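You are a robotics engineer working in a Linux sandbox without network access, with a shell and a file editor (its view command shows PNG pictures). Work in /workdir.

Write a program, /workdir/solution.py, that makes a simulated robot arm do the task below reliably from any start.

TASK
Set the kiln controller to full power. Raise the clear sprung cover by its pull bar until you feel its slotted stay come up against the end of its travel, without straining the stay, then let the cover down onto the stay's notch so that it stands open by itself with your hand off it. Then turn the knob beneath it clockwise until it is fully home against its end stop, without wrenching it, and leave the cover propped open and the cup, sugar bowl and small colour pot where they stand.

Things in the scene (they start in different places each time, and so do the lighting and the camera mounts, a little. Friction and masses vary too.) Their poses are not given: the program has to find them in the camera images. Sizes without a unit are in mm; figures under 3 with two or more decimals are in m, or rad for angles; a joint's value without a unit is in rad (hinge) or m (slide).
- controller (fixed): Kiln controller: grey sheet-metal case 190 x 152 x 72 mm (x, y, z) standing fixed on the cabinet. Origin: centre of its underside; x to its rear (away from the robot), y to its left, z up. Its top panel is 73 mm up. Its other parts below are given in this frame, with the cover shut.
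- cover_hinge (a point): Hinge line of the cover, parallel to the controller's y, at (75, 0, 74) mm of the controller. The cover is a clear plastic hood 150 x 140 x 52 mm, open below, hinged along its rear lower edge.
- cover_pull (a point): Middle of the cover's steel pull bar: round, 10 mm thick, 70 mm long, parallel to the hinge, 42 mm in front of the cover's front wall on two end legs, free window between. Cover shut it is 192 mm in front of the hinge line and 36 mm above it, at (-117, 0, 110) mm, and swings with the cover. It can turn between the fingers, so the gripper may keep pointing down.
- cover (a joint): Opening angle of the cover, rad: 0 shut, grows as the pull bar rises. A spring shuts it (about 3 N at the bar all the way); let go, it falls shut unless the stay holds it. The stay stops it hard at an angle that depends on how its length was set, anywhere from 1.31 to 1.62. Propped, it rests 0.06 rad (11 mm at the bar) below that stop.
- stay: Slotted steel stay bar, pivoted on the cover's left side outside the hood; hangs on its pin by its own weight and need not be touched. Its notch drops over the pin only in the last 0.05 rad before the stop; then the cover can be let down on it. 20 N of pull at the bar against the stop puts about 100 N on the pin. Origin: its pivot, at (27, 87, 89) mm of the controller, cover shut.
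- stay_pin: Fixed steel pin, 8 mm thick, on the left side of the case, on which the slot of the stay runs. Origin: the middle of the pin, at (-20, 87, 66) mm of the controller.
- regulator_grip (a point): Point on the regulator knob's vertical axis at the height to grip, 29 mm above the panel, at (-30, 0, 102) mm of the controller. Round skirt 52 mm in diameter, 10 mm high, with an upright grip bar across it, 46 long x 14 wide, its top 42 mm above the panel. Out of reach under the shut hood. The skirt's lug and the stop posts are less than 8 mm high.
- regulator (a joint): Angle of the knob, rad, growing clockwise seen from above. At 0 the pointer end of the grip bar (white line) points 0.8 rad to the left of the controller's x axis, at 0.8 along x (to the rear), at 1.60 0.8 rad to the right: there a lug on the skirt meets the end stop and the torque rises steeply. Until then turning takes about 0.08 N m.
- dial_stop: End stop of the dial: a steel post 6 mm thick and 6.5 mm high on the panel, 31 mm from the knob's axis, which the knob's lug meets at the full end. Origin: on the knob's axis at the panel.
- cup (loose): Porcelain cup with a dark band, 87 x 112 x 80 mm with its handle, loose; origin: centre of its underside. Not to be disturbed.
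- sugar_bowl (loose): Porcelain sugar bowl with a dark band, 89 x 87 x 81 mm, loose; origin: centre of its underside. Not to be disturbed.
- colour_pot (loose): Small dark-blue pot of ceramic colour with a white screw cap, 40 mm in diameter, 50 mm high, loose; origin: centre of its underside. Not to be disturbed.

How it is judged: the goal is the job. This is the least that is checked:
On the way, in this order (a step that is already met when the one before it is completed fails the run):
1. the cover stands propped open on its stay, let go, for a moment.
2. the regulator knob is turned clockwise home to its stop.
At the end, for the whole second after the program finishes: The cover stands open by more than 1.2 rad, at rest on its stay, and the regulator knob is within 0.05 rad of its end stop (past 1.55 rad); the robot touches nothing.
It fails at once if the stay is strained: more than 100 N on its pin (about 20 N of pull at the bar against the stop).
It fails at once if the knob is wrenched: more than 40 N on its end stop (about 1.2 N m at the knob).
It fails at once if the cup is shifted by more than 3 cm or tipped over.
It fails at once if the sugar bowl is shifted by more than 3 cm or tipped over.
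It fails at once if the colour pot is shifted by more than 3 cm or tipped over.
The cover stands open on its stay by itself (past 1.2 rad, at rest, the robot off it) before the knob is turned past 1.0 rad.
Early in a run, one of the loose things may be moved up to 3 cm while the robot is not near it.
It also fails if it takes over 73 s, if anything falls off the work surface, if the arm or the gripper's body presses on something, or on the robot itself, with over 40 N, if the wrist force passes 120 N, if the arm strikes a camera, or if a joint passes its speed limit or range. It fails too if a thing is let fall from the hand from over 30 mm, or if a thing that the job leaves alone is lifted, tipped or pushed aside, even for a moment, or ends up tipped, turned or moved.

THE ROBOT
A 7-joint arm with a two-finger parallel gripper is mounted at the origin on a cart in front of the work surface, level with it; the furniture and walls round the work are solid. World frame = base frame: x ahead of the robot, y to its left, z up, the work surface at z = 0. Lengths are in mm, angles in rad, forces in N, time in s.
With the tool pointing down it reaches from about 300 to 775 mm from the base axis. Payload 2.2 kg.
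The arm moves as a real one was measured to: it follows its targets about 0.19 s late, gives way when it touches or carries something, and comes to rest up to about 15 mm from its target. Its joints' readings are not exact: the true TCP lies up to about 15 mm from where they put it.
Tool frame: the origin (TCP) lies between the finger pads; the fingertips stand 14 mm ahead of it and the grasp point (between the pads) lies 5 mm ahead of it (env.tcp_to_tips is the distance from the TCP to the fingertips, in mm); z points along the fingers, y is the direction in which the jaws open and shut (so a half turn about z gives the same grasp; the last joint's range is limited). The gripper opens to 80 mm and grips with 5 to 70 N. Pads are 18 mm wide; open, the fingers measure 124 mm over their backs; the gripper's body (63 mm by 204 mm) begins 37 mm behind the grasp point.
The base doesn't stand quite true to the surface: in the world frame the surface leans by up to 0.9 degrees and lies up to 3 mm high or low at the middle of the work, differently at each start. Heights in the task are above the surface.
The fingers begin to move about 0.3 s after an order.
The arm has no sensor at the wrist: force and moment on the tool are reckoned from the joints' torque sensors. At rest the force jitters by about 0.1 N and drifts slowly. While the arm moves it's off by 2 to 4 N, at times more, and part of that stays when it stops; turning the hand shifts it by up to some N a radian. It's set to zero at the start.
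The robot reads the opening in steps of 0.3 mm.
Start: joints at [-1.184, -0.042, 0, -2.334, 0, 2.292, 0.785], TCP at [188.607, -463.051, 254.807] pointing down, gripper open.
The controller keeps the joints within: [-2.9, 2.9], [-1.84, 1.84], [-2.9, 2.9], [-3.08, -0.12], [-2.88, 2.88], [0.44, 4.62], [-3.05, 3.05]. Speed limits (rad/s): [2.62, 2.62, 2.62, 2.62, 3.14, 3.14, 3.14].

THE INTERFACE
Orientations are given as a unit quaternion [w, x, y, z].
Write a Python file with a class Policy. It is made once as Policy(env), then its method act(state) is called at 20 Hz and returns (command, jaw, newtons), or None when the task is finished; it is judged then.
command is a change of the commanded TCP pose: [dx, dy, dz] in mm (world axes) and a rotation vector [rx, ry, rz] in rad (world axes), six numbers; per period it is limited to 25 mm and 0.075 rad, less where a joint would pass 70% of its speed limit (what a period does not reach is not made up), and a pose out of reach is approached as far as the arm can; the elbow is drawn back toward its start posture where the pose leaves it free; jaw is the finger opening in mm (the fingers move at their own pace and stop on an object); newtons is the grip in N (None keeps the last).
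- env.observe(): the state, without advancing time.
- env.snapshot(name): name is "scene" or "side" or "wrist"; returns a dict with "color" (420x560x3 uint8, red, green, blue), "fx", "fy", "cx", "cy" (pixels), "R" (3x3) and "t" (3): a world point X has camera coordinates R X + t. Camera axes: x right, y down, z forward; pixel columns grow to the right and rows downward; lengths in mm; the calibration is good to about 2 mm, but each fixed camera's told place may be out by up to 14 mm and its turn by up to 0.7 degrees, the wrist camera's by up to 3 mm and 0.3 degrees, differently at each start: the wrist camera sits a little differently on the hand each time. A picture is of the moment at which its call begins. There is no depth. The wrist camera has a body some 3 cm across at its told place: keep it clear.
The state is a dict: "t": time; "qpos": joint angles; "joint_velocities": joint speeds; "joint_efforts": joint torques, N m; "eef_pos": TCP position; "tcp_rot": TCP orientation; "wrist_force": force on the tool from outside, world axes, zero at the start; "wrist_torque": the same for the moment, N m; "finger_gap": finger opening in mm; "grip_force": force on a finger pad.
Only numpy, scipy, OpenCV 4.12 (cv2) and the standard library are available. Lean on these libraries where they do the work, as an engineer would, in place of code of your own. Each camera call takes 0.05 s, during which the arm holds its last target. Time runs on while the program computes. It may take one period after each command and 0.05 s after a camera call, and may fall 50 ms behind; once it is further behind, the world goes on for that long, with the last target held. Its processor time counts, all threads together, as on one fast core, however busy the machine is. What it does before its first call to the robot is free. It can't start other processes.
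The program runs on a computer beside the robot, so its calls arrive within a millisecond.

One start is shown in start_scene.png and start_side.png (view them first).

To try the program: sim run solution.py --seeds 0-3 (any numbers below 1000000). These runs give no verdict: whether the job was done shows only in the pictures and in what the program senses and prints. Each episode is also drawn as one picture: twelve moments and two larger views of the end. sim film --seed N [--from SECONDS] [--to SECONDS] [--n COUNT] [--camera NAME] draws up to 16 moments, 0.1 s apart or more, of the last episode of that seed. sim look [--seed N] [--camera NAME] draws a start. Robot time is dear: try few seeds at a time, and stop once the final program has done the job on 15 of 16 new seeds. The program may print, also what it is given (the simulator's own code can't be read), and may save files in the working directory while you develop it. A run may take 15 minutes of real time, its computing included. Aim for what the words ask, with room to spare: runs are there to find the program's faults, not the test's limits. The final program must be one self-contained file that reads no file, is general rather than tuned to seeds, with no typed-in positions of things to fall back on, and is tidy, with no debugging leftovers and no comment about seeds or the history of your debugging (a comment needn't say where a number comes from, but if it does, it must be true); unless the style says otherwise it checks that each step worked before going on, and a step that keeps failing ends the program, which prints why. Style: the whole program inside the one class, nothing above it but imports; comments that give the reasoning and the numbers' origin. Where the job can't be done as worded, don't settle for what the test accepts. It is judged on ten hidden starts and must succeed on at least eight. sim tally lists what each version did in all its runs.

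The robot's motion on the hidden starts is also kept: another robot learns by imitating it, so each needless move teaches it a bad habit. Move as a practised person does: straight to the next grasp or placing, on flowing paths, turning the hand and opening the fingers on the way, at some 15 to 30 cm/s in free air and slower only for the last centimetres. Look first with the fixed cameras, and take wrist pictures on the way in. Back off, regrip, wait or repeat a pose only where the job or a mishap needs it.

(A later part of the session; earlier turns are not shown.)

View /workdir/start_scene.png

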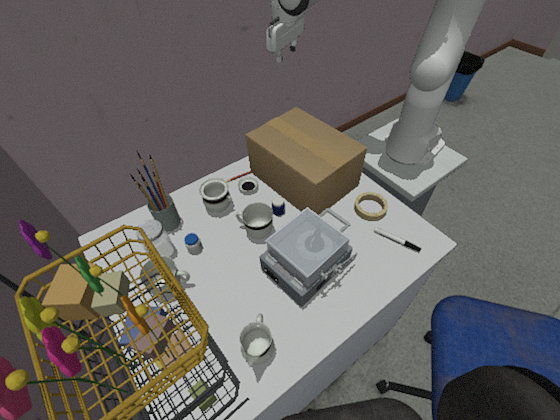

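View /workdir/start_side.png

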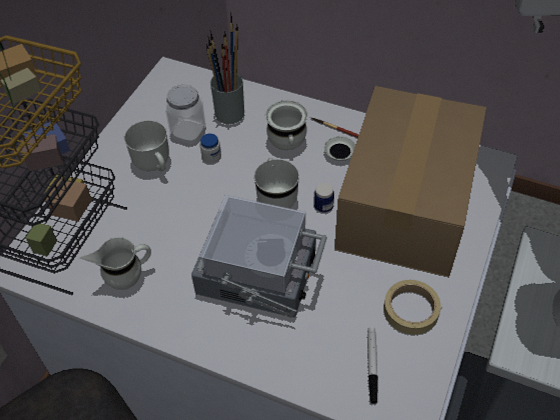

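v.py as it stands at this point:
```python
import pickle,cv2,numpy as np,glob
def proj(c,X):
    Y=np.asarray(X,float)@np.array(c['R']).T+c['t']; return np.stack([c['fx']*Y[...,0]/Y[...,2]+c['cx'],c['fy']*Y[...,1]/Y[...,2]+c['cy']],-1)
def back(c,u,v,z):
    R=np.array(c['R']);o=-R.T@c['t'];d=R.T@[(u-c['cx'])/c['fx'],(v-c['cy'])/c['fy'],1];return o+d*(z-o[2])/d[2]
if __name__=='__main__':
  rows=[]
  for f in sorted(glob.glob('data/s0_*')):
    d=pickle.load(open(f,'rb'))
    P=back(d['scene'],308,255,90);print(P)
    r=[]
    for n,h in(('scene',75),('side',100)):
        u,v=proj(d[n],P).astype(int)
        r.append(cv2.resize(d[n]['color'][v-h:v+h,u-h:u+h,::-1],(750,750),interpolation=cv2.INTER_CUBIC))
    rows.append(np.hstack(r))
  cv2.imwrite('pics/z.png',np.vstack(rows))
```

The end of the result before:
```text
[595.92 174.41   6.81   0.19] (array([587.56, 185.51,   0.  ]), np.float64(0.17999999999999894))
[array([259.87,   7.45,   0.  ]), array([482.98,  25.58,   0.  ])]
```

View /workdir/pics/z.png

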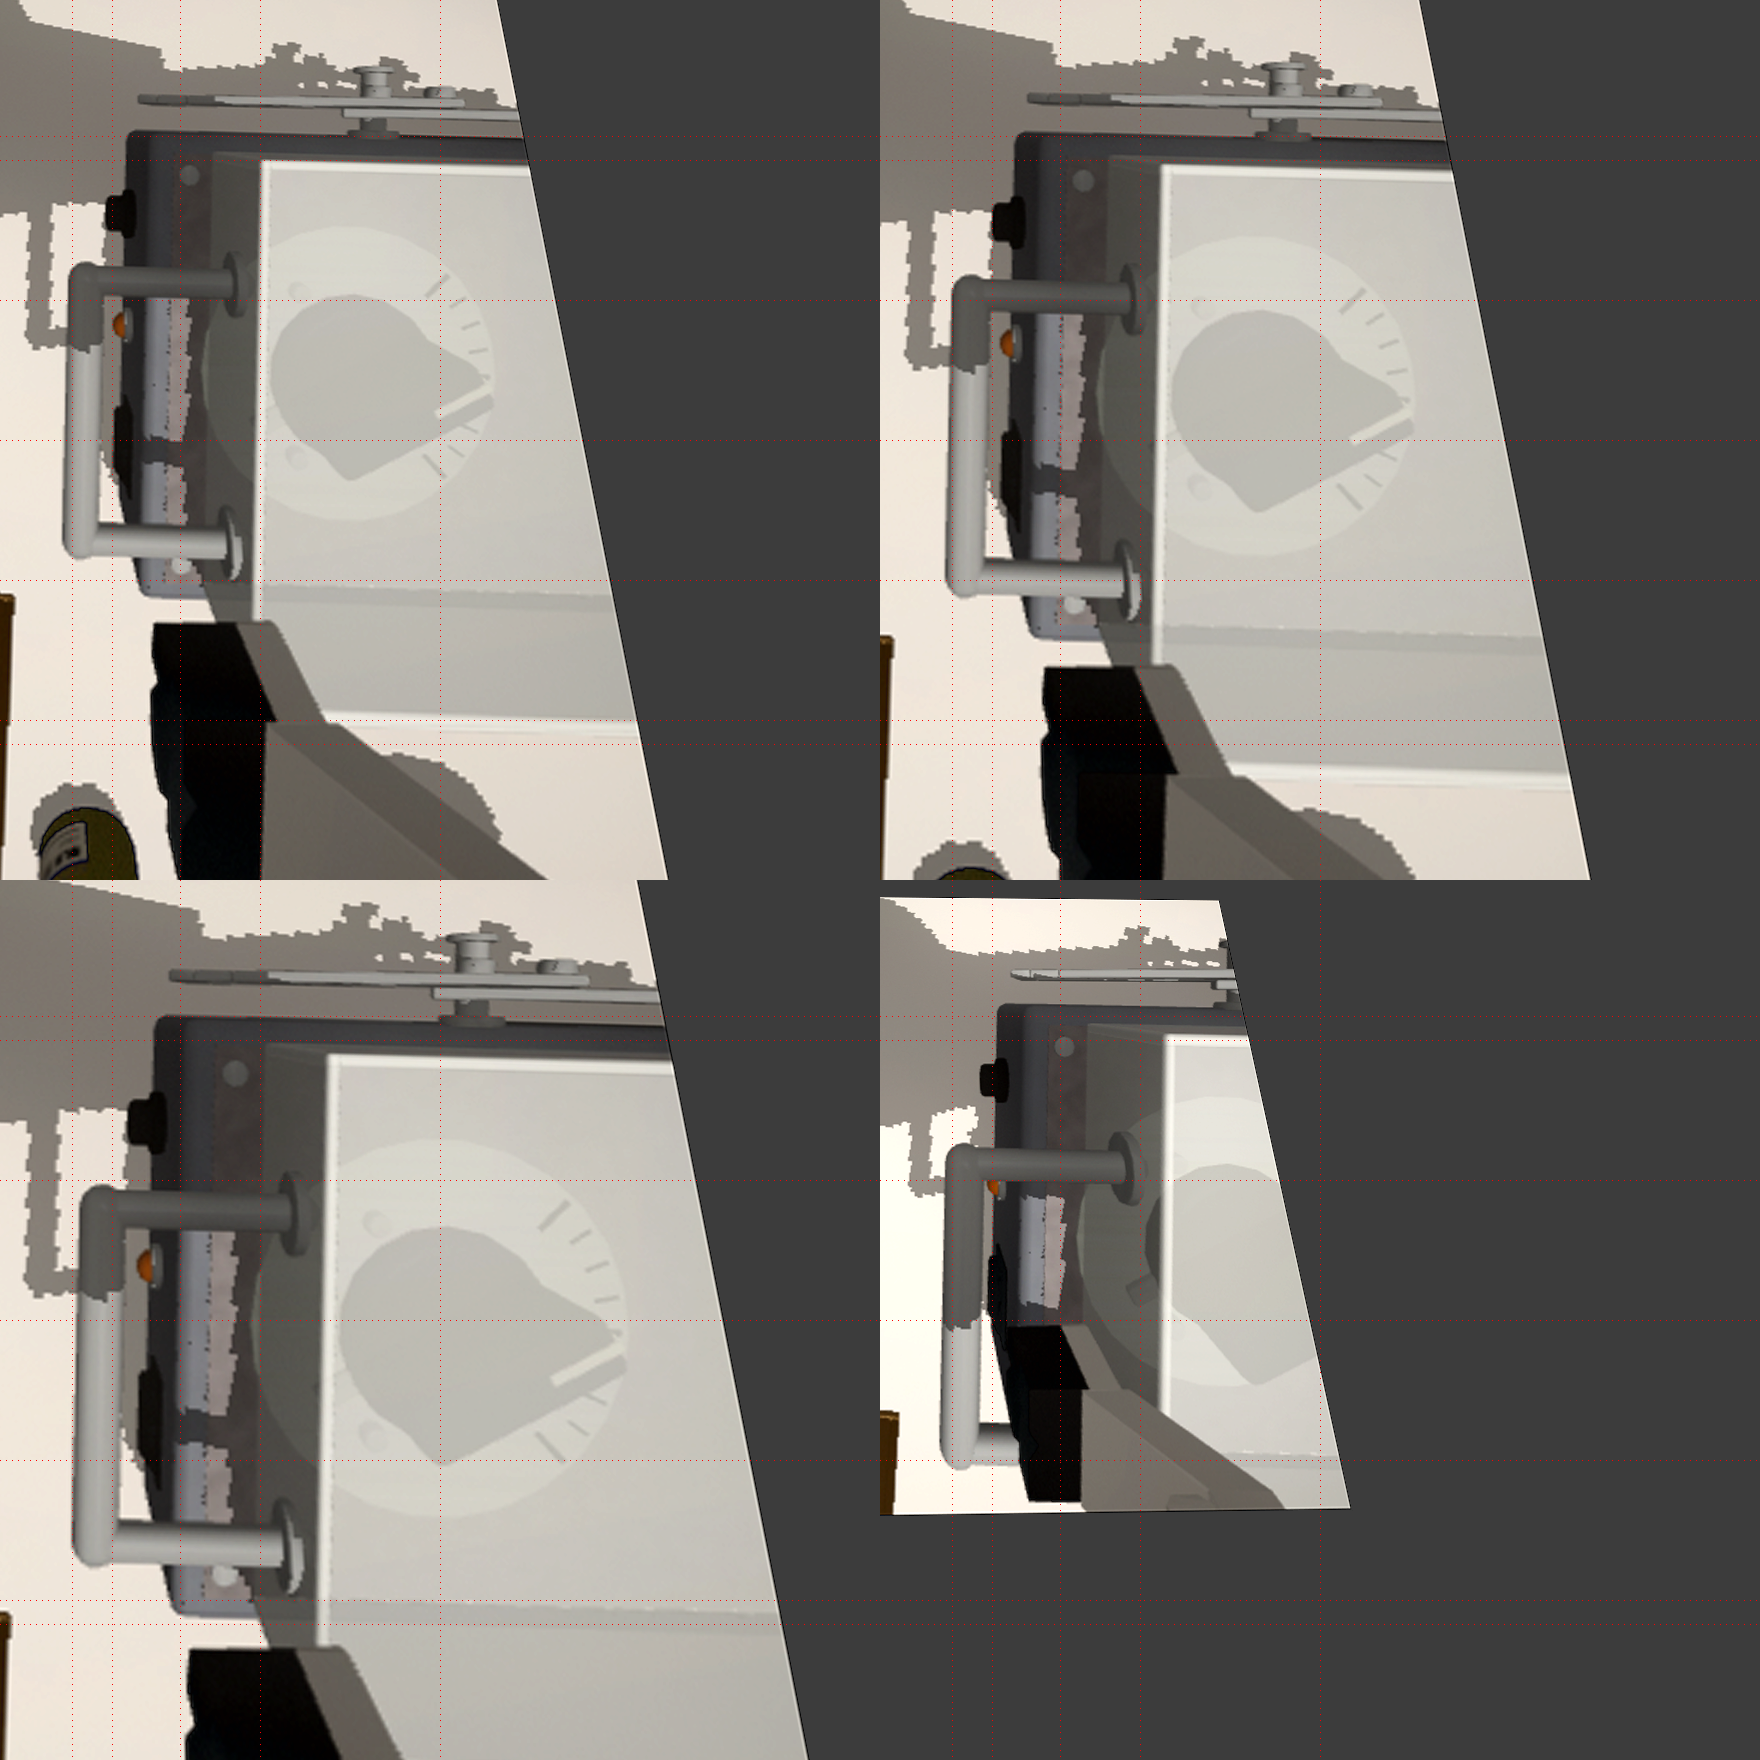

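```bash
cd /workdir; cat > clr.py <<'E'
import numpy as np
from scipy.spatial.transform import Rotation as Rot
def cover(th):
    g=lambda a,b,n:np.linspace(a,b,n)
    P=[[x,y,z] for x in g(-150,0,40) for y in(-70,70) for z in g(0,52,8)]+[[-150,y,z] for y in g(-70,70,40) for z in g(0,52,8)]+[[x,y,52] for x in g(-150,0,20) for y in g(-70,70,20)]
    P+=[[-192+dx,y,36+dz] for y in g(-40,40,20) for dx,dz in((-5,0),(5,0),(0,5),(0,-5))]
    R=Rot.from_rotvec([0,th,0]);P=R.apply(P)+[75,0,74]
    piv=R.apply([-48,87,15])+[75,0,74];pin=np.array([-20,87,66])
    return np.vstack([P,[pin+(piv-pin)*u+[0,dy,10] for u in g(0,1,20) for dy in(-5,10)]])
def boxd(Q,lo,hi):
    d=np.maximum(lo-Q,Q-hi);return (np.linalg.norm(np.maximum(d,0),axis=1)+np.minimum(d.max(1),0)).min()
def clear(p,R,P):
    Q=R.inv().apply(P-p)
    return (boxd(Q,np.array([-31.5,-102,-100]),np.array([31.5,102,-32])),(np.linalg.norm(Q-[70,-7,-78],axis=1)-20).min(),boxd(Q,np.array([-48,-48,-260]),np.array([48,48,-100])))
def hand(h,b): return Rot.from_euler('ZY',[h,-b])*Rot.from_rotvec([np.pi,0,0])
if __name__=='__main__':
  for th in(1.25,1.4):
    P=cover(th)
    for b in(0,.3,.4,.5,.6,.7):
      for tail in (0,5):
        r=[]
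        for a in np.linspace(0,1.62,15):
            h=.8-a;R=hand(h,b);p=np.array([-30-tail*np.cos(h),-tail*np.sin(h),104])-5*R.as_matrix()[:,2]
            r.append(clear(p,R,P))
        print(th,b,tail,np.min(r,0).round())
E
python3 clr.py; python3 - <<'E'
import pickle,glob,numpy as np
from v import *
log,pics,est=pickle.load(open(sorted(glob.glob('data/p1_*'))[-1],'rb'))
for z in(100,120,140,160):print(z,back(pics[1],(1297-784)/1.4,447/1.4,z))
E
```

```text
1.25 0 0 [-9.  6. -7.]
1.25 0 5 [-9.  9. -5.]
1.25 0.3 0 [-9. -1. 13.]
1.25 0.3 5 [-7.  3. 16.]
1.25 0.4 0 [-4.  6. 21.]
1.25 0.4 5 [-1. 11. 24.]
1.25 0.5 0 [-1. 15. 28.]
1.25 0.5 5 [ 2. 20. 32.]
1.25 0.6 0 [ 2. 25. 36.]
1.25 0.6 5 [ 4. 29. 39.]
1.25 0.7 0 [ 4. 33. 44.]
1.25 0.7 5 [ 8. 36. 47.]
1.4 0 0 [ 1. 16. 12.]
1.4 0 5 [ 3. 18. 15.]
1.4 0.3 0 [ 7. 21. 34.]
1.4 0.3 5 [ 9. 25. 38.]
1.4 0.4 0 [11. 29. 42.]
1.4 0.4 5 [12. 33. 46.]
1.4 0.5 0 [12. 38. 50.]
1.4 0.5 5 [14. 43. 54.]
1.4 0.6 0 [14. 47. 58.]
1.4 0.6 5 [17. 51. 61.]
1.4 0.7 0 [17. 55. 66.]
1.4 0.7 5 [20. 58. 69.]
100 [488.47906743 -12.34788252 100.        ]
120 [485.80786966   1.86792078 120.        ]
140 [483.13667188  16.08372409 140.        ]
160 [480.46547411  30.2995274  160.        ]
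```

```bash
cd /workdir; cat > ik.py <<'E'
import numpy as np
from scipy.spatial.transform import Rotation as Rot
from clr import hand
np.set_printoptions(precision=2,suppress=True,linewidth=200)
a=[0,0,0,.0825,-.0825,0,.088];d=[.333,0,.316,0,.384,0,0];al=np.array([0,-1,1,1,-1,1,1])*np.pi/2
def fk(q):
    T=np.eye(4);Z=[];O=[]
    for i in range(7):
        ca,sa,c,s=np.cos(al[i]),np.sin(al[i]),np.cos(q[i]),np.sin(q[i])
        T=T@np.array([[c,-s,0,a[i]],[s*ca,c*ca,-sa,-d[i]*sa],[s*sa,c*sa,ca,d[i]*ca],[0,0,0,1]]);Z.append(T[:3,2]);O.append(T[:3,3])
    p=T[:3,3]+T[:3,2]*(.107+.0984);R=Rot.from_matrix(T[:3,:3])*Rot.from_rotvec([0,0,-np.pi/4])
    return p,R,np.array([np.r_[np.cross(z,p-o),z] for z,o in zip(Z,O)]).T
q0=np.array([-1.184,-0.042,0,-2.334,0,2.292,0.785])
def ik(q,p,R,k):
    for i in range(5):
        pp,RR,J=fk(q);e=np.r_[p-pp,(R*RR.inv()).as_rotvec()];Ji=J.T@np.linalg.inv(J@J.T+1e-4*np.eye(6))
        q=q+Ji@e+(np.eye(7)-Ji@J)@(k*(q0-q)*np.array([0,0,1,0,0,0,0]) if k>.03 else k*(q0-q))
    return q
if __name__=='__main__':
 print(fk(q0)[0])
 for k in(0,.01,.1):
  for b in(.3,.45,.6):
    q=np.array([0.26,0.57,0.03,-1.31,-0.01,1.89,-0.66]);p0,R0,_=fk(q);g=np.array([.56,.16,.104]);R1=hand(.6,b)
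    for u in np.linspace(0,1,40):q=ik(q,p0+(g-p0)*u,Rot.from_rotvec((R1*R0.inv()).as_rotvec()*u)*R0,k)
    Q=[]
    for h in np.linspace(.6,-.8,40):q=ik(q,g,hand(h,b),k);Q.append(q)
    Q=np.array(Q);print(k,b,Q[0],Q[-1],'max dq/dh',(np.abs(np.diff(Q,axis=0)).max(0)/(1.4/39)))
E
python3 ik.py
```

```text
[ 0.19 -0.46  0.26]
0 0.3 [ 0.29  0.42  0.02 -2.27  0.43  2.96  0.08] [ 1.21  0.66 -0.85 -2.17  0.45  2.69  1.68] max dq/dh [0.84 0.27 0.79 0.19 0.12 0.47 1.25]
0 0.45 [ 0.04  0.45  0.32 -2.29  0.78  3.16 -0.29] [ 1.48  0.94 -1.07 -2.17  0.81  2.66  1.52] max dq/dh [1.61 0.59 1.53 0.24 0.19 0.74 1.44]
0 0.6 [-0.54  0.73  0.99 -2.24  1.12  3.51 -0.88] [-0.12  1.12  0.94 -1.65  1.51  4.45 -0.09] max dq/dh [0.38 0.54 0.4  0.75 0.42 1.16 0.8 ]
0.01 0.3 [-0.18  0.46  0.4  -2.28 -0.28  2.97  0.62] [ 0.42  0.43 -0.12 -2.17 -0.51  2.68  2.35] max dq/dh [0.78 0.13 0.74 0.18 0.22 0.45 1.35]
0.01 0.45 [-0.2   0.48  0.41 -2.35 -0.17  3.2   0.49] [ 1.21  0.65 -0.84 -2.22  0.11  2.81  2.  ] max dq/dh [1.57 0.29 1.37 0.26 0.58 0.64 1.22]
0.01 0.6 [-0.31  0.54  0.53 -2.4  -0.07  3.42  0.33] [ 1.49  0.93 -1.04 -2.22  0.54  2.81  1.78] max dq/dh [2.4  0.86 2.29 0.34 1.6  1.02 2.23]
0.1 0.3 [ 0.29  0.42  0.02 -2.27  0.42  2.96  0.09] [ 0.39  0.43 -0.1  -2.17 -0.53  2.68  2.36] max dq/dh [0.7  0.04 0.63 0.2  1.08 0.52 1.93]
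0.1 0.45 [ 0.21  0.44  0.18 -2.25  1.02  3.1  -0.48] [ 1.13  0.6  -0.78 -2.22 -0.06  2.81  2.12] max dq/dh [1.23 0.38 1.24 0.28 1.84 0.67 2.3 ]
0.1 0.6 [ 0.31  0.45  0.07 -2.14  1.88  3.04 -1.3 ] [ 0.62  0.84 -0.08 -1.57  2.35  3.92 -0.4 ] max dq/dh [0.98 0.42 1.06 0.72 1.68 1.03 1.8 ]
```

```bash
cd /workdir; cat > clr2.py <<'E'
from clr import *
def clear(p,R,P):
    Q=R.inv().apply(P-p)
    Qb=Q.copy();w=np.interp(np.abs(Q[:,1]),[30,102],[31.5,22]);Qb[:,0]=np.abs(Q[:,0])+31.5-w
    up=Q[Q[:,2]<-95]
    return (boxd(Qb,np.array([-99,-102,-98]),np.array([31.5,102,-32])),(np.linalg.norm(Q-[70,-7,-78],axis=1)-18).min(),(np.hypot(up[:,0],up[:,1])-50).min())
if __name__=='__main__':
 for th in(1.25,1.33,1.4,1.5):
    P=cover(th)
    for b in(0,.15,.25,.35,.45):
        r=[];tail=11
        for a in np.linspace(0,1.62,15):
            h=.8-a;R=hand(h,b);p=np.array([-30-tail*np.cos(h),-tail*np.sin(h),103])-5*R.as_matrix()[:,2]
            r.append(clear(p,R,P))
        print(th,b,tail,np.min(r,0).round(),np.array(r)[:,0].round())
E
python3 clr2.py; sim film --seed 1 --from 6 --to 10 --n 4 --camera side
```

```text
1.25 0 11 [-8. 12. 15.] [-7. -7.  2. 11. 20. 29. 36. 38. 35. 28. 19. 10. -0. -7. -8.]
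1.25 0.15 11 [-6.  6. 26.] [-4.  6. 16. 25. 35. 44. 51. 53. 50. 42. 33. 24. 14.  4. -6.]
1.25 0.25 11 [ 4.  8. 34.] [ 5. 16. 26. 35. 45. 54. 60. 62. 56. 50. 43. 34. 24. 14.  4.]
1.25 0.35 11 [ 9. 15. 41.] [10. 21. 32. 43. 53. 61. 69. 65. 59. 53. 47. 41. 31. 19.  9.]
1.25 0.45 11 [12. 23. 50.] [14. 25. 36. 47. 56. 65. 73. 68. 62. 56. 50. 44. 35. 23. 12.]
1.33 0 11 [-1. 17. 27.] [-1.  1. 12. 22. 32. 41. 48. 50. 48. 39. 30. 20. 10. -1. -1.]
1.33 0.15 11 [ 2. 15. 38.] [ 4. 16. 27. 37. 47. 56. 63. 59. 54. 48. 42. 35. 25. 14.  2.]
1.33 0.25 11 [11. 19. 46.] [13. 23. 35. 46. 56. 65. 67. 62. 57. 51. 45. 40. 33. 21. 11.]
1.33 0.35 11 [15. 27. 53.] [16. 27. 38. 50. 60. 69. 70. 65. 60. 54. 48. 43. 36. 25. 15.]
1.33 0.45 11 [18. 35. 63.] [20. 31. 42. 54. 64. 73. 73. 68. 63. 57. 51. 45. 40. 29. 18.]
1.4 0 11 [ 6. 23. 37.] [ 6.  9. 20. 31. 42. 51. 58. 53. 49. 43. 38. 30. 18.  8.  6.]
1.4 0.15 11 [11. 24. 49.] [13. 24. 36. 47. 57. 66. 64. 59. 54. 49. 43. 38. 33. 22. 11.]
1.4 0.25 11 [17. 30. 56.] [19. 28. 40. 51. 62. 71. 67. 63. 58. 52. 46. 41. 36. 27. 17.]
1.4 0.35 11 [20. 37. 64.] [22. 32. 43. 55. 66. 75. 70. 66. 61. 55. 49. 44. 39. 30. 20.]
1.4 0.45 11 [23. 46. 74.] [25. 36. 48. 59. 70. 78. 73. 69. 63. 57. 51. 46. 41. 34. 23.]
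1.5 0 11 [16. 33. 52.] [16. 23. 33. 44. 55. 62. 58. 54. 50. 45. 40. 35. 30. 21. 16.]
1.5 0.15 11 [22. 38. 64.] [23. 32. 43. 54. 66. 68. 64. 60. 55. 50. 45. 40. 35. 30. 22.]
1.5 0.25 11 [25. 44. 71.] [26. 36. 47. 58. 70. 72. 68. 63. 59. 53. 48. 43. 38. 34. 25.]
1.5 0.35 11 [27. 52. 79.] [29. 39. 51. 62. 74. 75. 71. 67. 61. 56. 50. 45. 41. 36. 27.]
picture: /workdir/pics/part_0_1.png
Traceback (most recent call last):
  File "/workdir/clr2.py", line 14, in <module>
    r.append(clear(p,R,P))
             ~~~~~^^^^^^^
  File "/workdir/clr2.py", line 6, in clear
    return (boxd(Qb,np.array([-99,-102,-98]),np.array([31.5,102,-32])),(np.linalg.norm(Q-[70,-7,-78],axis=1)-18).min(),(np.hypot(up[:,0],up[:,1])-50).min())
                                                                                                                       ~~~~~~~~~~~~~~~~~~~~~~~~~~~~~~~~~~^^
ValueError: zero-size array to reduction operation minimum which has no identity
```

View /workdir/pics/part_0_1.png

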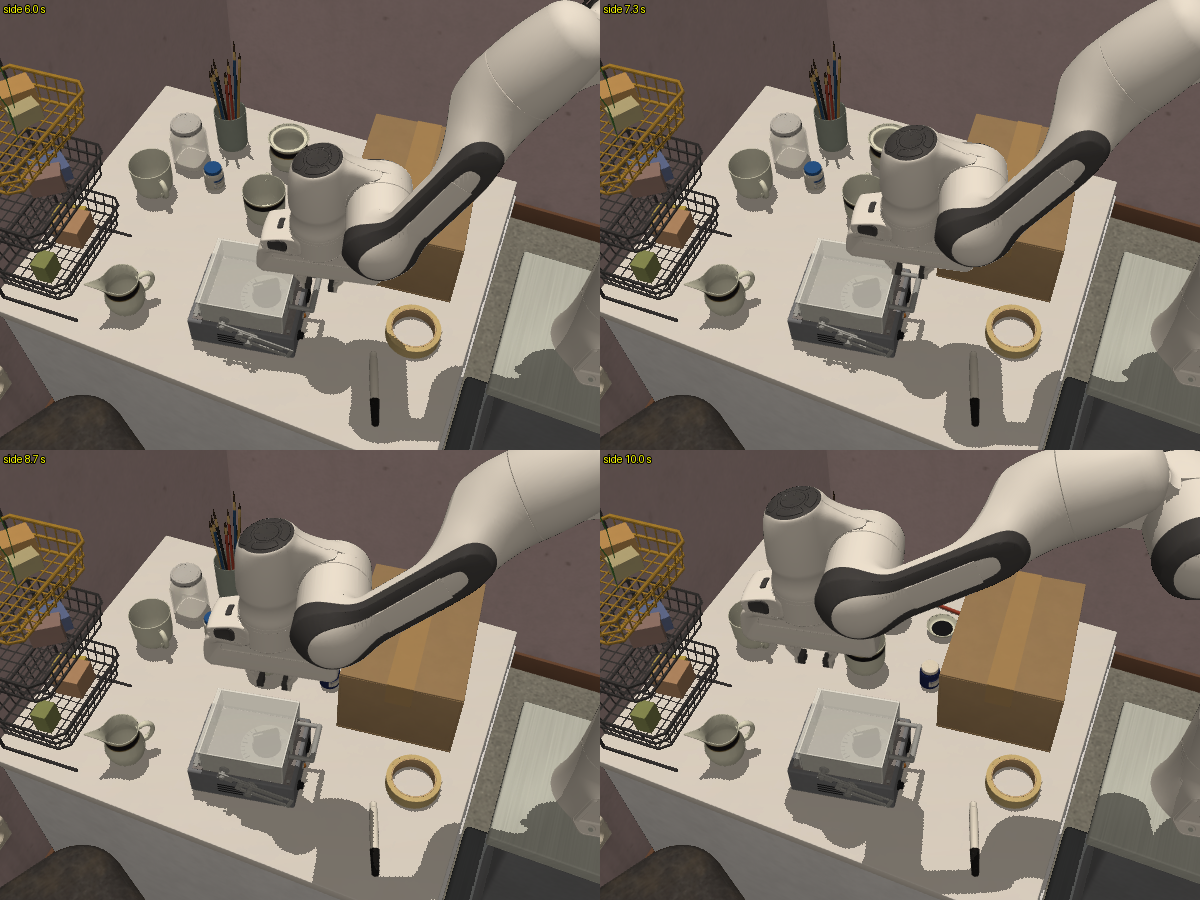

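```bash
cd /workdir; cat > clr2.py <<'E'
from clr import *
def clear(p,R,P):
    Q=R.inv().apply(P-p)
    Qb=Q.copy();w=np.interp(np.abs(Q[:,1]),[30,102],[31.5,22]);Qb[:,0]=np.abs(Q[:,0])+31.5-w
    return (boxd(Qb,np.array([-99,-102,-98]),np.array([31.5,102,-32])),(np.linalg.norm(Q-[70,-7,-78],axis=1)-18).min(),min(boxd(Q,np.array([-28,0,-155]),np.array([28,90,-98])),boxd(Q,np.array([-45,-45,-255]),np.array([45,45,-98]))))
if __name__=='__main__':
 for th,b in((1.25,.35),(1.25,.42),(1.33,.33),(1.4,.26),(1.5,.15),(1.56,.15)):
        P=cover(th)
        r=[];tail=11
        for a in np.linspace(0,1.62,15):
            h=.8-a;R=hand(h,b);p=np.array([-30-tail*np.cos(h),-tail*np.sin(h),103])-5*R.as_matrix()[:,2]
            r.append(clear(p,R,P))
        print(th,b,tail,np.min(r,0).round(),np.array(r)[:,2].round())
E
python3 clr2.py
cat > solution.py <<'E'
import cv2
import numpy as np
from scipy.interpolate import BSpline
from scipy.spatial.transform import Rotation as Rot


class Policy:
    """Prop the kiln controller's cover on its stay, then turn the knob home.

    The job is one generator (`job`) that yields a command per control period.
    Lengths are in mm, angles in rad, forces in N.  "Local" means the
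    controller's frame; `self.origin` and `self.frame` place it in the world.
    """

    class Failed(Exception):
        """A step could not be done; the message says why."""

    DT = 0.05
    LAG = 0.19                                   # the arm follows this late
    UP = np.array([0.0, 0.0, 1.0])

    # Local geometry, from the task description.
    HINGE = np.array([75.0, 0.0, 74.0])
    BAR = np.array([-117.0, 0.0, 110.0])
    KNOB = np.array([-30.0, 0.0, 102.0])
    KNOB_TOP = 115.0
    SWING = float(np.linalg.norm(BAR - HINGE))   # radius of the bar's arc
    STOP_MIN, STOP_MAX, NOTCH = 1.31, 1.62, 0.06
    KNOB_HOME, POINTER_AT_ZERO = 1.60, 0.8

    BAR_JAW, KNOB_JAW = 28.0, 38.0

    def __init__(self, env):
        self.env = env
        self.steps = self.job()

    def act(self, state):
        self.t = state["t"]
        self.pos = np.array(state["eef_pos"], float)
        self.rot = Rot.from_quat(state["tcp_rot"], scalar_first=True)
        self.force = np.array(state["wrist_force"], float)
        self.torque = np.array(state["wrist_torque"], float)
        self.gap = state["finger_gap"]
        try:
            return next(self.steps, None)
        except self.Failed as why:
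            print(f"Stopped at {self.t:.1f} s: {why}")
            return None

    def job(self):
        self.ref_pos, self.ref_rot = self.pos, self.rot
        self.sent_pos, self.sent_rot = self.pos, self.rot
        self.trim = np.zeros(6)
        self.history = [(self.t, self.pos, self.rot)]
        self.jaw, self.grip = self.BAR_JAW, 20.0

        self.find_controller()
        yield from self.take_bar()
        yield from self.prop_cover()
        yield from self.take_knob()
        yield from self.turn_knob()
        yield from self.withdraw()

    # ------------------------------------------------------------ geometry

    def world(self, local):
        return self.origin + self.frame.apply(local)

    def hand(self, heading, lean=0.0):
        return self.frame * Rot.from_euler("ZYX", [heading, -lean, np.pi])

    def bar_at(self, angle):
        return self.world(self.HINGE + Rot.from_rotvec([0, angle, 0]).apply(self.BAR - self.HINGE))

    # -------------------------------------------------------------- motion

    def step(self, pos=None, rot=None, free=False):
        if pos is not None:
            self.ref_pos = pos
        if rot is not None:
            self.ref_rot = rot
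        self.history = self.history[-8:] + [(self.t, self.ref_pos, self.ref_rot)]
        if free:
            due = self.t - self.LAG - self.DT / 2
            _, due_pos, due_rot = min(self.history, key=lambda h: abs(h[0] - due))
            ahead = np.r_[(self.ref_pos - due_pos) / 15, (self.ref_rot * due_rot.inv()).as_rotvec() / 0.05]
            error = np.r_[due_pos - self.pos, (due_rot * self.rot.inv()).as_rotvec()]
            limit = np.repeat([20.0, 0.06], 3)
            self.trim = np.clip(self.trim + 0.15 * error / (1 + ahead @ ahead), -limit, limit)
        move = self.ref_pos + self.trim[:3] - self.sent_pos
        turn = (Rot.from_rotvec(self.trim[3:]) * self.ref_rot * self.sent_rot.inv()).as_rotvec()
        move, turn = self.capped(move, 24.0), self.capped(turn, 0.072)
        self.sent_pos = self.sent_pos + move
        self.sent_rot = Rot.from_rotvec(turn) * self.sent_rot
        return np.r_[move, turn], self.jaw, self.grip

    @staticmethod
    def capped(vector, length):
        return vector * min(1.0, length / max(np.linalg.norm(vector), 1e-9))

    def travel(self, via, goal, speed, turn=(0.0, 0.85), look=None):
        start_rot = self.ref_rot
        end_pos, end_rot = goal()
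        points = np.array([self.ref_pos, *via, end_pos])
        knots = np.r_[0, 0, np.linspace(0, 1, len(points) - 1), 1, 1]
        path = BSpline(knots, points, 2)(np.linspace(0, 1, 300))
        along = np.r_[0, np.cumsum(np.linalg.norm(np.diff(path, axis=0), axis=1))]
        swing = (end_rot * start_rot.inv()).as_rotvec()
        shift, twist = np.zeros(3), np.zeros(3)
        done = v = 0.0
        while done < along[-1]:
            left = along[-1] - done
            v = min(v + 500 * self.DT, speed, 22 + 1.25 * left)
            done += min(v * self.DT, left + 1e-6)
            new_pos, new_rot = goal()
            shift += self.capped(0.35 * (new_pos - end_pos - shift), 3.0)
            twist += self.capped(0.35 * ((new_rot * end_rot.inv()).as_rotvec() - twist), 0.02)
            u = np.clip((done / along[-1] - turn[0]) / (turn[1] - turn[0]), 0, 1)
            rot = Rot.from_rotvec(twist) * Rot.from_rotvec(swing * u * u * (3 - 2 * u)) * start_rot
            pos = np.array([np.interp(done, along, axis) for axis in path.T]) + shift
            yield self.step(pos, rot, free=True)
            if look:
                look()

    def wait_for_jaws(self):
        gaps = []
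        while len(gaps) < 9 or (np.ptp(gaps[-3:]) > 0.4 and len(gaps) < 40):
            gaps.append(self.gap)
            yield self.step()

    # --------------------------------------------------------------- steps

    def take_bar(self):
        heights = [150.0, 110.0, 75.0]

        def goal():
            return self.world(self.BAR + [0, 0, 2]), self.hand(np.pi / 2)

        def look():
            offset = self.pos - self.world(self.BAR)
            if heights and offset[2] < heights[0] and np.hypot(*offset[:2]) < 35:
                heights.pop(0)
                self.refine_controller(self.env.snapshot("wrist"), len(heights) == 2)

        above = self.world(self.BAR) + 170 * self.UP
        inward = self.capped(self.pos - above, 150.0)
        yield from self.travel([above + inward, above, above - 130 * self.UP], goal, 280.0, (0.0, 0.8), look)
        for _ in range(3):
            yield self.step(free=True)
        self.jaw, self.grip = 0.0, 25.0
        yield from self.wait_for_jaws()
        print("bar gap", self.gap, self.pos - goal()[0])

    def prop_cover(self):
        offset = self.ref_pos - self.bar_at(0)
        seen = self.pos - self.bar_at(0)

        def measured():
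            x, _, z = self.frame.inv().apply(self.pos - seen - self.world(self.HINGE))
            x0, _, z0 = self.BAR - self.HINGE
            return np.arctan2(z, -x) - np.arctan2(z0, -x0)

        def tangent(angle):
            return (self.bar_at(angle + 0.001) - self.bar_at(angle - 0.001)) / (0.002 * self.SWING)

        angle = v = 0.0
        base = []
        while True:
            v = min(v + 400 * self.DT, 160.0, 22 + 2.5 * max(1.27 - angle, 0) * self.SWING)
            angle += v * self.DT / self.SWING
            yield self.step(self.bar_at(angle) + offset)
            self.note = ("lift", angle, measured())
            if measured() < 1.25:
                base = base[-7:] + [self.force]
            elif (np.mean(base, axis=0) - self.force) @ tangent(angle) > 6.0:
                break
            if angle > 1.8:
                raise self.Failed("no stop")
        stop = measured()
        angle = stop
        while True:
            angle -= 25 * self.DT / self.SWING
            yield self.step(self.bar_at(angle) + offset)
            self.note = ("lower", angle, measured())
            if (self.force - np.mean(base, axis=0)) @ tangent(angle) > 8.0:
                break
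            if angle < stop - 0.2:
                raise self.Failed("no notch")
        self.cover = angle = measured()
        self.note = ("release", angle, 0)
        self.jaw = self.KNOB_JAW
        yield self.step(self.bar_at(angle) + offset)
        yield from self.wait_for_jaws()

    def knob_grasp(self, angle):
        heading = self.POINTER_AT_ZERO - angle
        rot = self.hand(heading, self.lean)
        tail = -11.0 * np.array([np.cos(heading), np.sin(heading), 0])
        return self.world(self.KNOB + tail + self.UP) - 5.0 * rot.apply(self.UP), rot

    def take_knob(self):
        self.note = ("toknob", 0, 0)
        self.lean = np.interp(self.cover, [1.25, 1.5], [0.40, 0.15])
        heights = [130.0, 95.0, 60.0]

        def look():
            if heights and self.pos[2] - self.world(self.KNOB)[2] < heights[0]:
                heights.pop(0)
                self.refine_knob(self.env.snapshot("wrist"))

        pos, rot = self.knob_grasp(self.knob)
        out = -rot.apply(self.UP)
        clear = self.ref_pos + 45 * self.UP
        back = self.world([-110, 0, 0])
        back[2] = clear[2]
        yield from self.travel([clear, back, pos + 100 * out + self.frame.apply([-50, 0, 0]), pos + 45 * out],
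                               lambda: self.knob_grasp(self.knob), 200.0, (0.15, 0.75), look)
        for _ in range(3):
            yield self.step(free=True)
        self.jaw, self.grip = 0.0, 15.0
        yield from self.wait_for_jaws()
        print("knob gap", self.gap, self.pos - self.knob_grasp(self.knob)[0])

    def turn_knob(self):
        def measured():
            x, y, _ = (self.frame.inv() * self.rot).apply([0, 1, 0])
            return self.POINTER_AT_ZERO - np.arctan2(x, -y)

        angle, v, base = self.knob, 0.0, []
        while True:
            v = min(v + 3 * self.DT, 0.9, 0.15 + 2.5 * max(1.5 - angle, 0))
            angle += v * self.DT
            yield self.step(*self.knob_grasp(angle))
            self.note = ("turn", angle, measured())
            if measured() < 1.48:
                base = base[-7:] + [self.torque[2]]
            elif self.torque[2] - np.mean(base) > 0.3:
                break
            if angle > 1.75:
                break
        self.knob = measured()
        self.jaw = self.KNOB_JAW
        yield self.step(*self.knob_grasp(self.knob))
        yield from self.wait_for_jaws()

    def withdraw(self):
        self.note = ("out", 0, 0)
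        out = -self.ref_rot.apply(self.UP)
        end = self.ref_pos + 70 * out + self.frame.apply([-40, 0, 0]), self.ref_rot
        yield from self.travel([self.ref_pos + 40 * out], lambda: end, 200.0)
        self.refine_knob(self.env.snapshot("wrist"))

    # -------------------------------------------------------------- vision

    @staticmethod
    def matrix(pic):
        lens = np.array([[pic["fx"], 0, pic["cx"]], [0, pic["fy"], pic["cy"]], [0, 0, 1]])
        return lens @ np.c_[pic["R"], pic["t"]]

    def project(self, pic, points):
        m = self.matrix(pic)
        h = points @ m[:, :3].T + m[:, 3]
        return h[..., :2] / h[..., 2:]

    @staticmethod
    def brightness(pic, blur, wrist=False):
        grey = cv2.cvtColor(pic["color"], cv2.COLOR_RGB2GRAY).astype(np.float32)
        grey = cv2.GaussianBlur(np.log(grey + 15), (0, 0), blur)
        if wrist:
            grey[315:] = np.nan
        return grey

    def plan_view(self, pic, grey, centre, frame, cell, n):
        axes = frame.as_matrix()[:, :2] * cell
        corner = centre - axes.sum(axis=1) * (n // 2)
        warp = self.matrix(pic) @ np.r_[np.c_[axes, corner], [[0, 0, 1]]]
        return cv2.warpPerspective(grey, warp, (n, n), flags=cv2.INTER_LINEAR | cv2.WARP_INVERSE_MAP,
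                                   borderValue=np.nan)

    OUTLINE = {
        126: [(0, 0, 70, 150), (0, 0, -70, 150), (1, 75, 0, 140), (1, -75, 0, 140)],
        110: [(1, -122, 0, 70), (1, -112, 0, 56), (0, -97, 39, 36), (0, -97, -39, 36),
              (0, -95, 31, 32), (0, -95, -31, 32)],
        72: [(0, 0, 76, 180), (1, 95, 0, 140), (1, -95, 0, 140)],
    }

    def outline_score(self, pic, grey, centre, frame, cell, n):
        score = np.zeros((n, n), np.float32)
        for z, lines in self.OUTLINE.items():
            view = self.plan_view(pic, grey, centre + z * self.UP, frame, cell, n)
            gx, gy = (np.abs(np.nan_to_num(cv2.Sobel(view, -1, *d))) for d in ((1, 0), (0, 1)))
            edges = np.clip(gy - 1.5 * gx, 0, 0.25), np.clip(gx - 1.5 * gy, 0, 0.25)
            for axis, x, y, length in lines:
                k = int(length / cell) | 1
                line = cv2.blur(edges[axis], (1, k) if axis else (k, 1))
                score += np.roll(line, (-round(y / cell), -round(x / cell)), (0, 1))
        return score * 4 / sum(map(len, self.OUTLINE.values()))

    def find_controller(self):
        pics = [self.env.snapshot(name) for name in ("scene", "side")]
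        greys = [self.brightness(p, p["fx"] / 570) for p in pics]
        centre, cell, n = np.array([540.0, 0, 0]), 4.0, 200
        best = 0.0
        for yaw in np.arange(-0.9, 0.91, 0.06):
            frame = Rot.from_rotvec(yaw * self.UP)
            maps = [self.outline_score(p, g, centre, frame, cell, n) for p, g in zip(pics, greys)]
            both = sum(cv2.dilate(m, np.ones((9, 9), np.uint8)) for m in maps) / 2
            _, score, _, (x, y) = cv2.minMaxLoc(both)
            if score > best:
                window = np.zeros((n, n), np.uint8)
                cv2.rectangle(window, (x - 4, y - 4), (x + 4, y + 4), 1, -1)
                peak = np.mean([cv2.minMaxLoc(m, window)[3] for m in maps], axis=0)
                best, self.frame = score, frame
                self.origin = centre + frame.apply([*((peak - n // 2) * cell), 0])
        print("coarse", best, self.origin, self.frame.as_rotvec())

    @staticmethod
    def pieces(a, b, radius=0.0, sign=0.0):
        ends = np.linspace(a, b, int(np.ceil(np.linalg.norm(np.subtract(a, b)) / 14)) + 1)
        return [[*p, *q, radius, sign] for p, q in zip(ends, ends[1:])]

    def ring(self, radius, z, sign):
        turn = np.linspace(0, 2 * np.pi, 25)
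        ends = np.c_[self.KNOB[0] + radius * np.cos(turn), radius * np.sin(turn), np.full(25, z)]
        return [[*p, *q, 0.0, sign] for p, q in zip(ends, ends[1:])]

    def fit_edges(self, pic, grey, model, pivot, tilt):
        model = np.array(model)
        eye = -np.array(pic["R"]).T @ pic["t"]
        origin, frame = self.origin, self.frame
        prior = 1 / np.array([20, 20, 20, tilt, tilt, 0.05])
        total = np.zeros(6)
        for reach in (4.0, 3.0, 2.0, 1.5, 1.2, 1.2):
            a, b = origin + frame.apply(model[:, :3]), origin + frame.apply(model[:, 3:6])
            mid = (a + b) / 2
            normal = np.cross(b - a, mid - eye)
            normal /= np.linalg.norm(normal, axis=1, keepdims=True)
            offsets = np.arange(-reach - 0.5, reach + 0.51, 0.25)
            spots = (np.linspace(a, b, 7, axis=1)[:, :, None]
                     + normal[:, None, None] * (model[:, 6, None] + offsets)[:, None, :, None])
            uv = self.project(pic, spots).astype(np.float32).reshape(len(model), -1, 2)
            profile = cv2.remap(grey, uv, None, cv2.INTER_LINEAR, borderValue=np.nan)
            profile = profile.reshape(len(model), 7, -1).mean(axis=1)
            seen = np.isfinite(profile).all(axis=1)
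            slope = np.nan_to_num(profile[:, 4:] - profile[:, :-4])
            slope = np.where(model[:, 7:] == 0, np.abs(slope), slope * model[:, 7:])
            k = slope.argmax(axis=1)
            miss, strength = offsets[2:-2][k], np.maximum(slope.max(axis=1), 0)
            found = seen & (k > 0) & (k < slope.shape[1] - 1) & (strength > 0.015)
            about = origin + frame.apply(pivot)
            rows = np.c_[normal, np.cross(mid - about, normal)]
            delta = np.zeros(6)
            for _ in range(5):
                weight = found * strength / (strength + 0.03) / (1 + ((miss - rows @ delta) / (reach / 3)) ** 2)
                delta = np.linalg.solve(rows.T @ (weight[:, None] * rows) + np.diag(prior ** 2),
                                        rows.T @ (weight * miss) - prior ** 2 * total)
            total += delta
            frame = Rot.from_rotvec(delta[3:]) * frame
            origin = about + delta[:3] - frame.apply(pivot)
        agree = found & (np.abs(miss - rows @ delta) < 0.7)
        self.dbg = (a, b, normal, model, miss, found, agree)
        return origin, frame, agree.sum(), seen.sum()

    def refine_controller(self, pic, search):
        grey = self.brightness(pic, 0.8, wrist=True)
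        if search:
            cell, n, best = 2.0, 160, 0.0
            window = cv2.circle(np.zeros((n, n), np.uint8), (n // 2, n // 2), 16, 1, -1)
            origin, coarse = self.origin, self.frame
            for yaw in (-0.035, 0, 0.035):
                for dz in (-12, -4, 4, 12):
                    frame, centre = Rot.from_rotvec(yaw * self.UP) * coarse, origin + dz * self.UP
                    _, score, _, peak = cv2.minMaxLoc(self.outline_score(pic, grey, centre, frame, cell, n), window)
                    if score > best:
                        best, self.frame = score, frame
                        self.origin = centre + frame.apply([*((np.array(peak) - n // 2) * cell), 0])
        rim = [(75, 70, 126), (-75, 70, 126), (-75, -70, 126), (75, -70, 126)]
        model = [p for a, b in zip(rim, rim[1:]) for p in self.pieces(a, b, 0, 1)]
        for side in (-1, 1):
            model += self.pieces((-117, -28, 110), (-117, 28, 110), 5 * side)
            for y in (-35, 35):
                model += self.pieces((-110, y, 110), (-82, y, 110), 4.5 * side)
        model += self.pieces((85, 76, 68), (-85, 76, 68))
        model += self.ring(26, 82, -1) + self.ring(47, 73.5, 1)
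        self.origin, self.frame, agree, seen = self.fit_edges(pic, grey, model, self.BAR, 0.01)
        if search:
            self.knob = self.read_pointer(pic, grey)
        print("bar", self.t, agree, seen, self.world(self.BAR), self.frame.as_rotvec(), self.knob)

    def read_pointer(self, pic, grey):
        angles = np.arange(-0.15, 1.75, 0.01)
        heading = self.POINTER_AT_ZERO - angles
        along = np.c_[np.cos(heading), np.sin(heading), 0 * heading]
        across = np.cross(self.UP, along)
        spots = (np.r_[self.KNOB[:2], self.KNOB_TOP] + along[:, None, None] * np.linspace(9, 21, 9)[:, None]
                 + across[:, None, None] * np.array([-3.2, -0.8, 0.8, 3.2])[:, None, None])
        uv = self.project(pic, self.world(spots.reshape(-1, 3))).astype(np.float32)
        tone = cv2.remap(grey, uv.reshape(len(angles), -1, 2), None, cv2.INTER_LINEAR, borderValue=np.nan)
        tone = tone.reshape(len(angles), 4, -1).mean(axis=2)
        contrast = np.nan_to_num(tone[:, 1:3].mean(axis=1) - tone[:, [0, 3]].max(axis=1))
        print("pointer contrast", contrast.max())
        return angles[contrast.argmax()]

    def refine_knob(self, pic):
        pass
E
cat > tv.py <<'E'
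import pickle,glob,numpy as np,cv2,time,sys
from solution import *
np.set_printoptions(precision=3,suppress=True,linewidth=200)
def overlay(P,c,k=2):
    im=cv2.resize(c['color'][...,::-1],None,fx=k,fy=k,interpolation=cv2.INTER_CUBIC)
    a,b,n,m,miss,found,agree=P.dbg
    for i in range(len(a)):
        e=(P.project(c,np.array([a[i],b[i]])+n[i]*m[i,6])+.5)*k-.5
        cv2.line(im,*[tuple((x*16).astype(int)) for x in e],(0,200,0) if agree[i] else (0,0,255),1,cv2.LINE_AA,4)
    return im
if __name__=='__main__':
  log,pics,est=pickle.load(open(sorted(glob.glob('data/p1_*'))[-1],'rb'))
  P=Policy(None);P.t=0;P.origin=est[0];P.frame=Rot.from_rotvec([0,0,est[1]]);ims=[]
  for i,c in enumerate(pics[2:]):
    t=time.process_time();P.refine_controller(c,i==0);print(time.process_time()-t);ims.append(overlay(P,c)[:,400:])
  cv2.imwrite('pics/z.png',np.vstack([np.hstack(ims[:2]),np.hstack(ims[2:])]))
E
OMP_NUM_THREADS=1 python3 tv.py
```

View /workdir/pics/z.png

```text
1.25 0.35 11 [ 9. 15. 11.] [11. 22. 32. 42. 47. 52. 57. 61. 56. 51. 46. 41. 36. 32. 28.]
1.25 0.42 11 [11. 20. 19.] [19. 29. 39. 49. 54. 59. 65. 69. 64. 59. 53. 48. 43. 38. 33.]
1.33 0.33 11 [14. 25. 20.] [20. 30. 40. 51. 56. 61. 66. 71. 66. 60. 55. 51. 46. 42. 38.]
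1.4 0.26 11 [18. 30. 24.] [24. 33. 43. 53. 59. 64. 69. 73. 68. 63. 59. 54. 50. 46. 43.]
1.5 0.15 11 [22. 38. 30.] [30. 37. 46. 56. 64. 68. 73. 77. 72. 67. 63. 59. 55. 52. 50.]
1.56 0.15 11 [26. 46. 39.] [39. 46. 54. 64. 72. 77. 82. 86. 81. 76. 72. 68. 64. 61. 59.]
pointer contrast 0.07080841
bar 0 60 84 [479.884 152.199 116.924] [-0.003 -0.003  0.171] 0.28000000000000036
0.05780734399999998
bar 0 58 83 [479.639 152.897 117.42 ] [-0.005 -0.006  0.169] 0.28000000000000036
0.013472976999999942
bar 0 53 78 [479.17  153.654 116.569] [-0.006 -0.007  0.17 ] 0.28000000000000036
0.015623830000000005
bar 0 22 34 [478.081 154.851 116.049] [-0.006 -0.008  0.175] 0.28000000000000036
0.016999129
```

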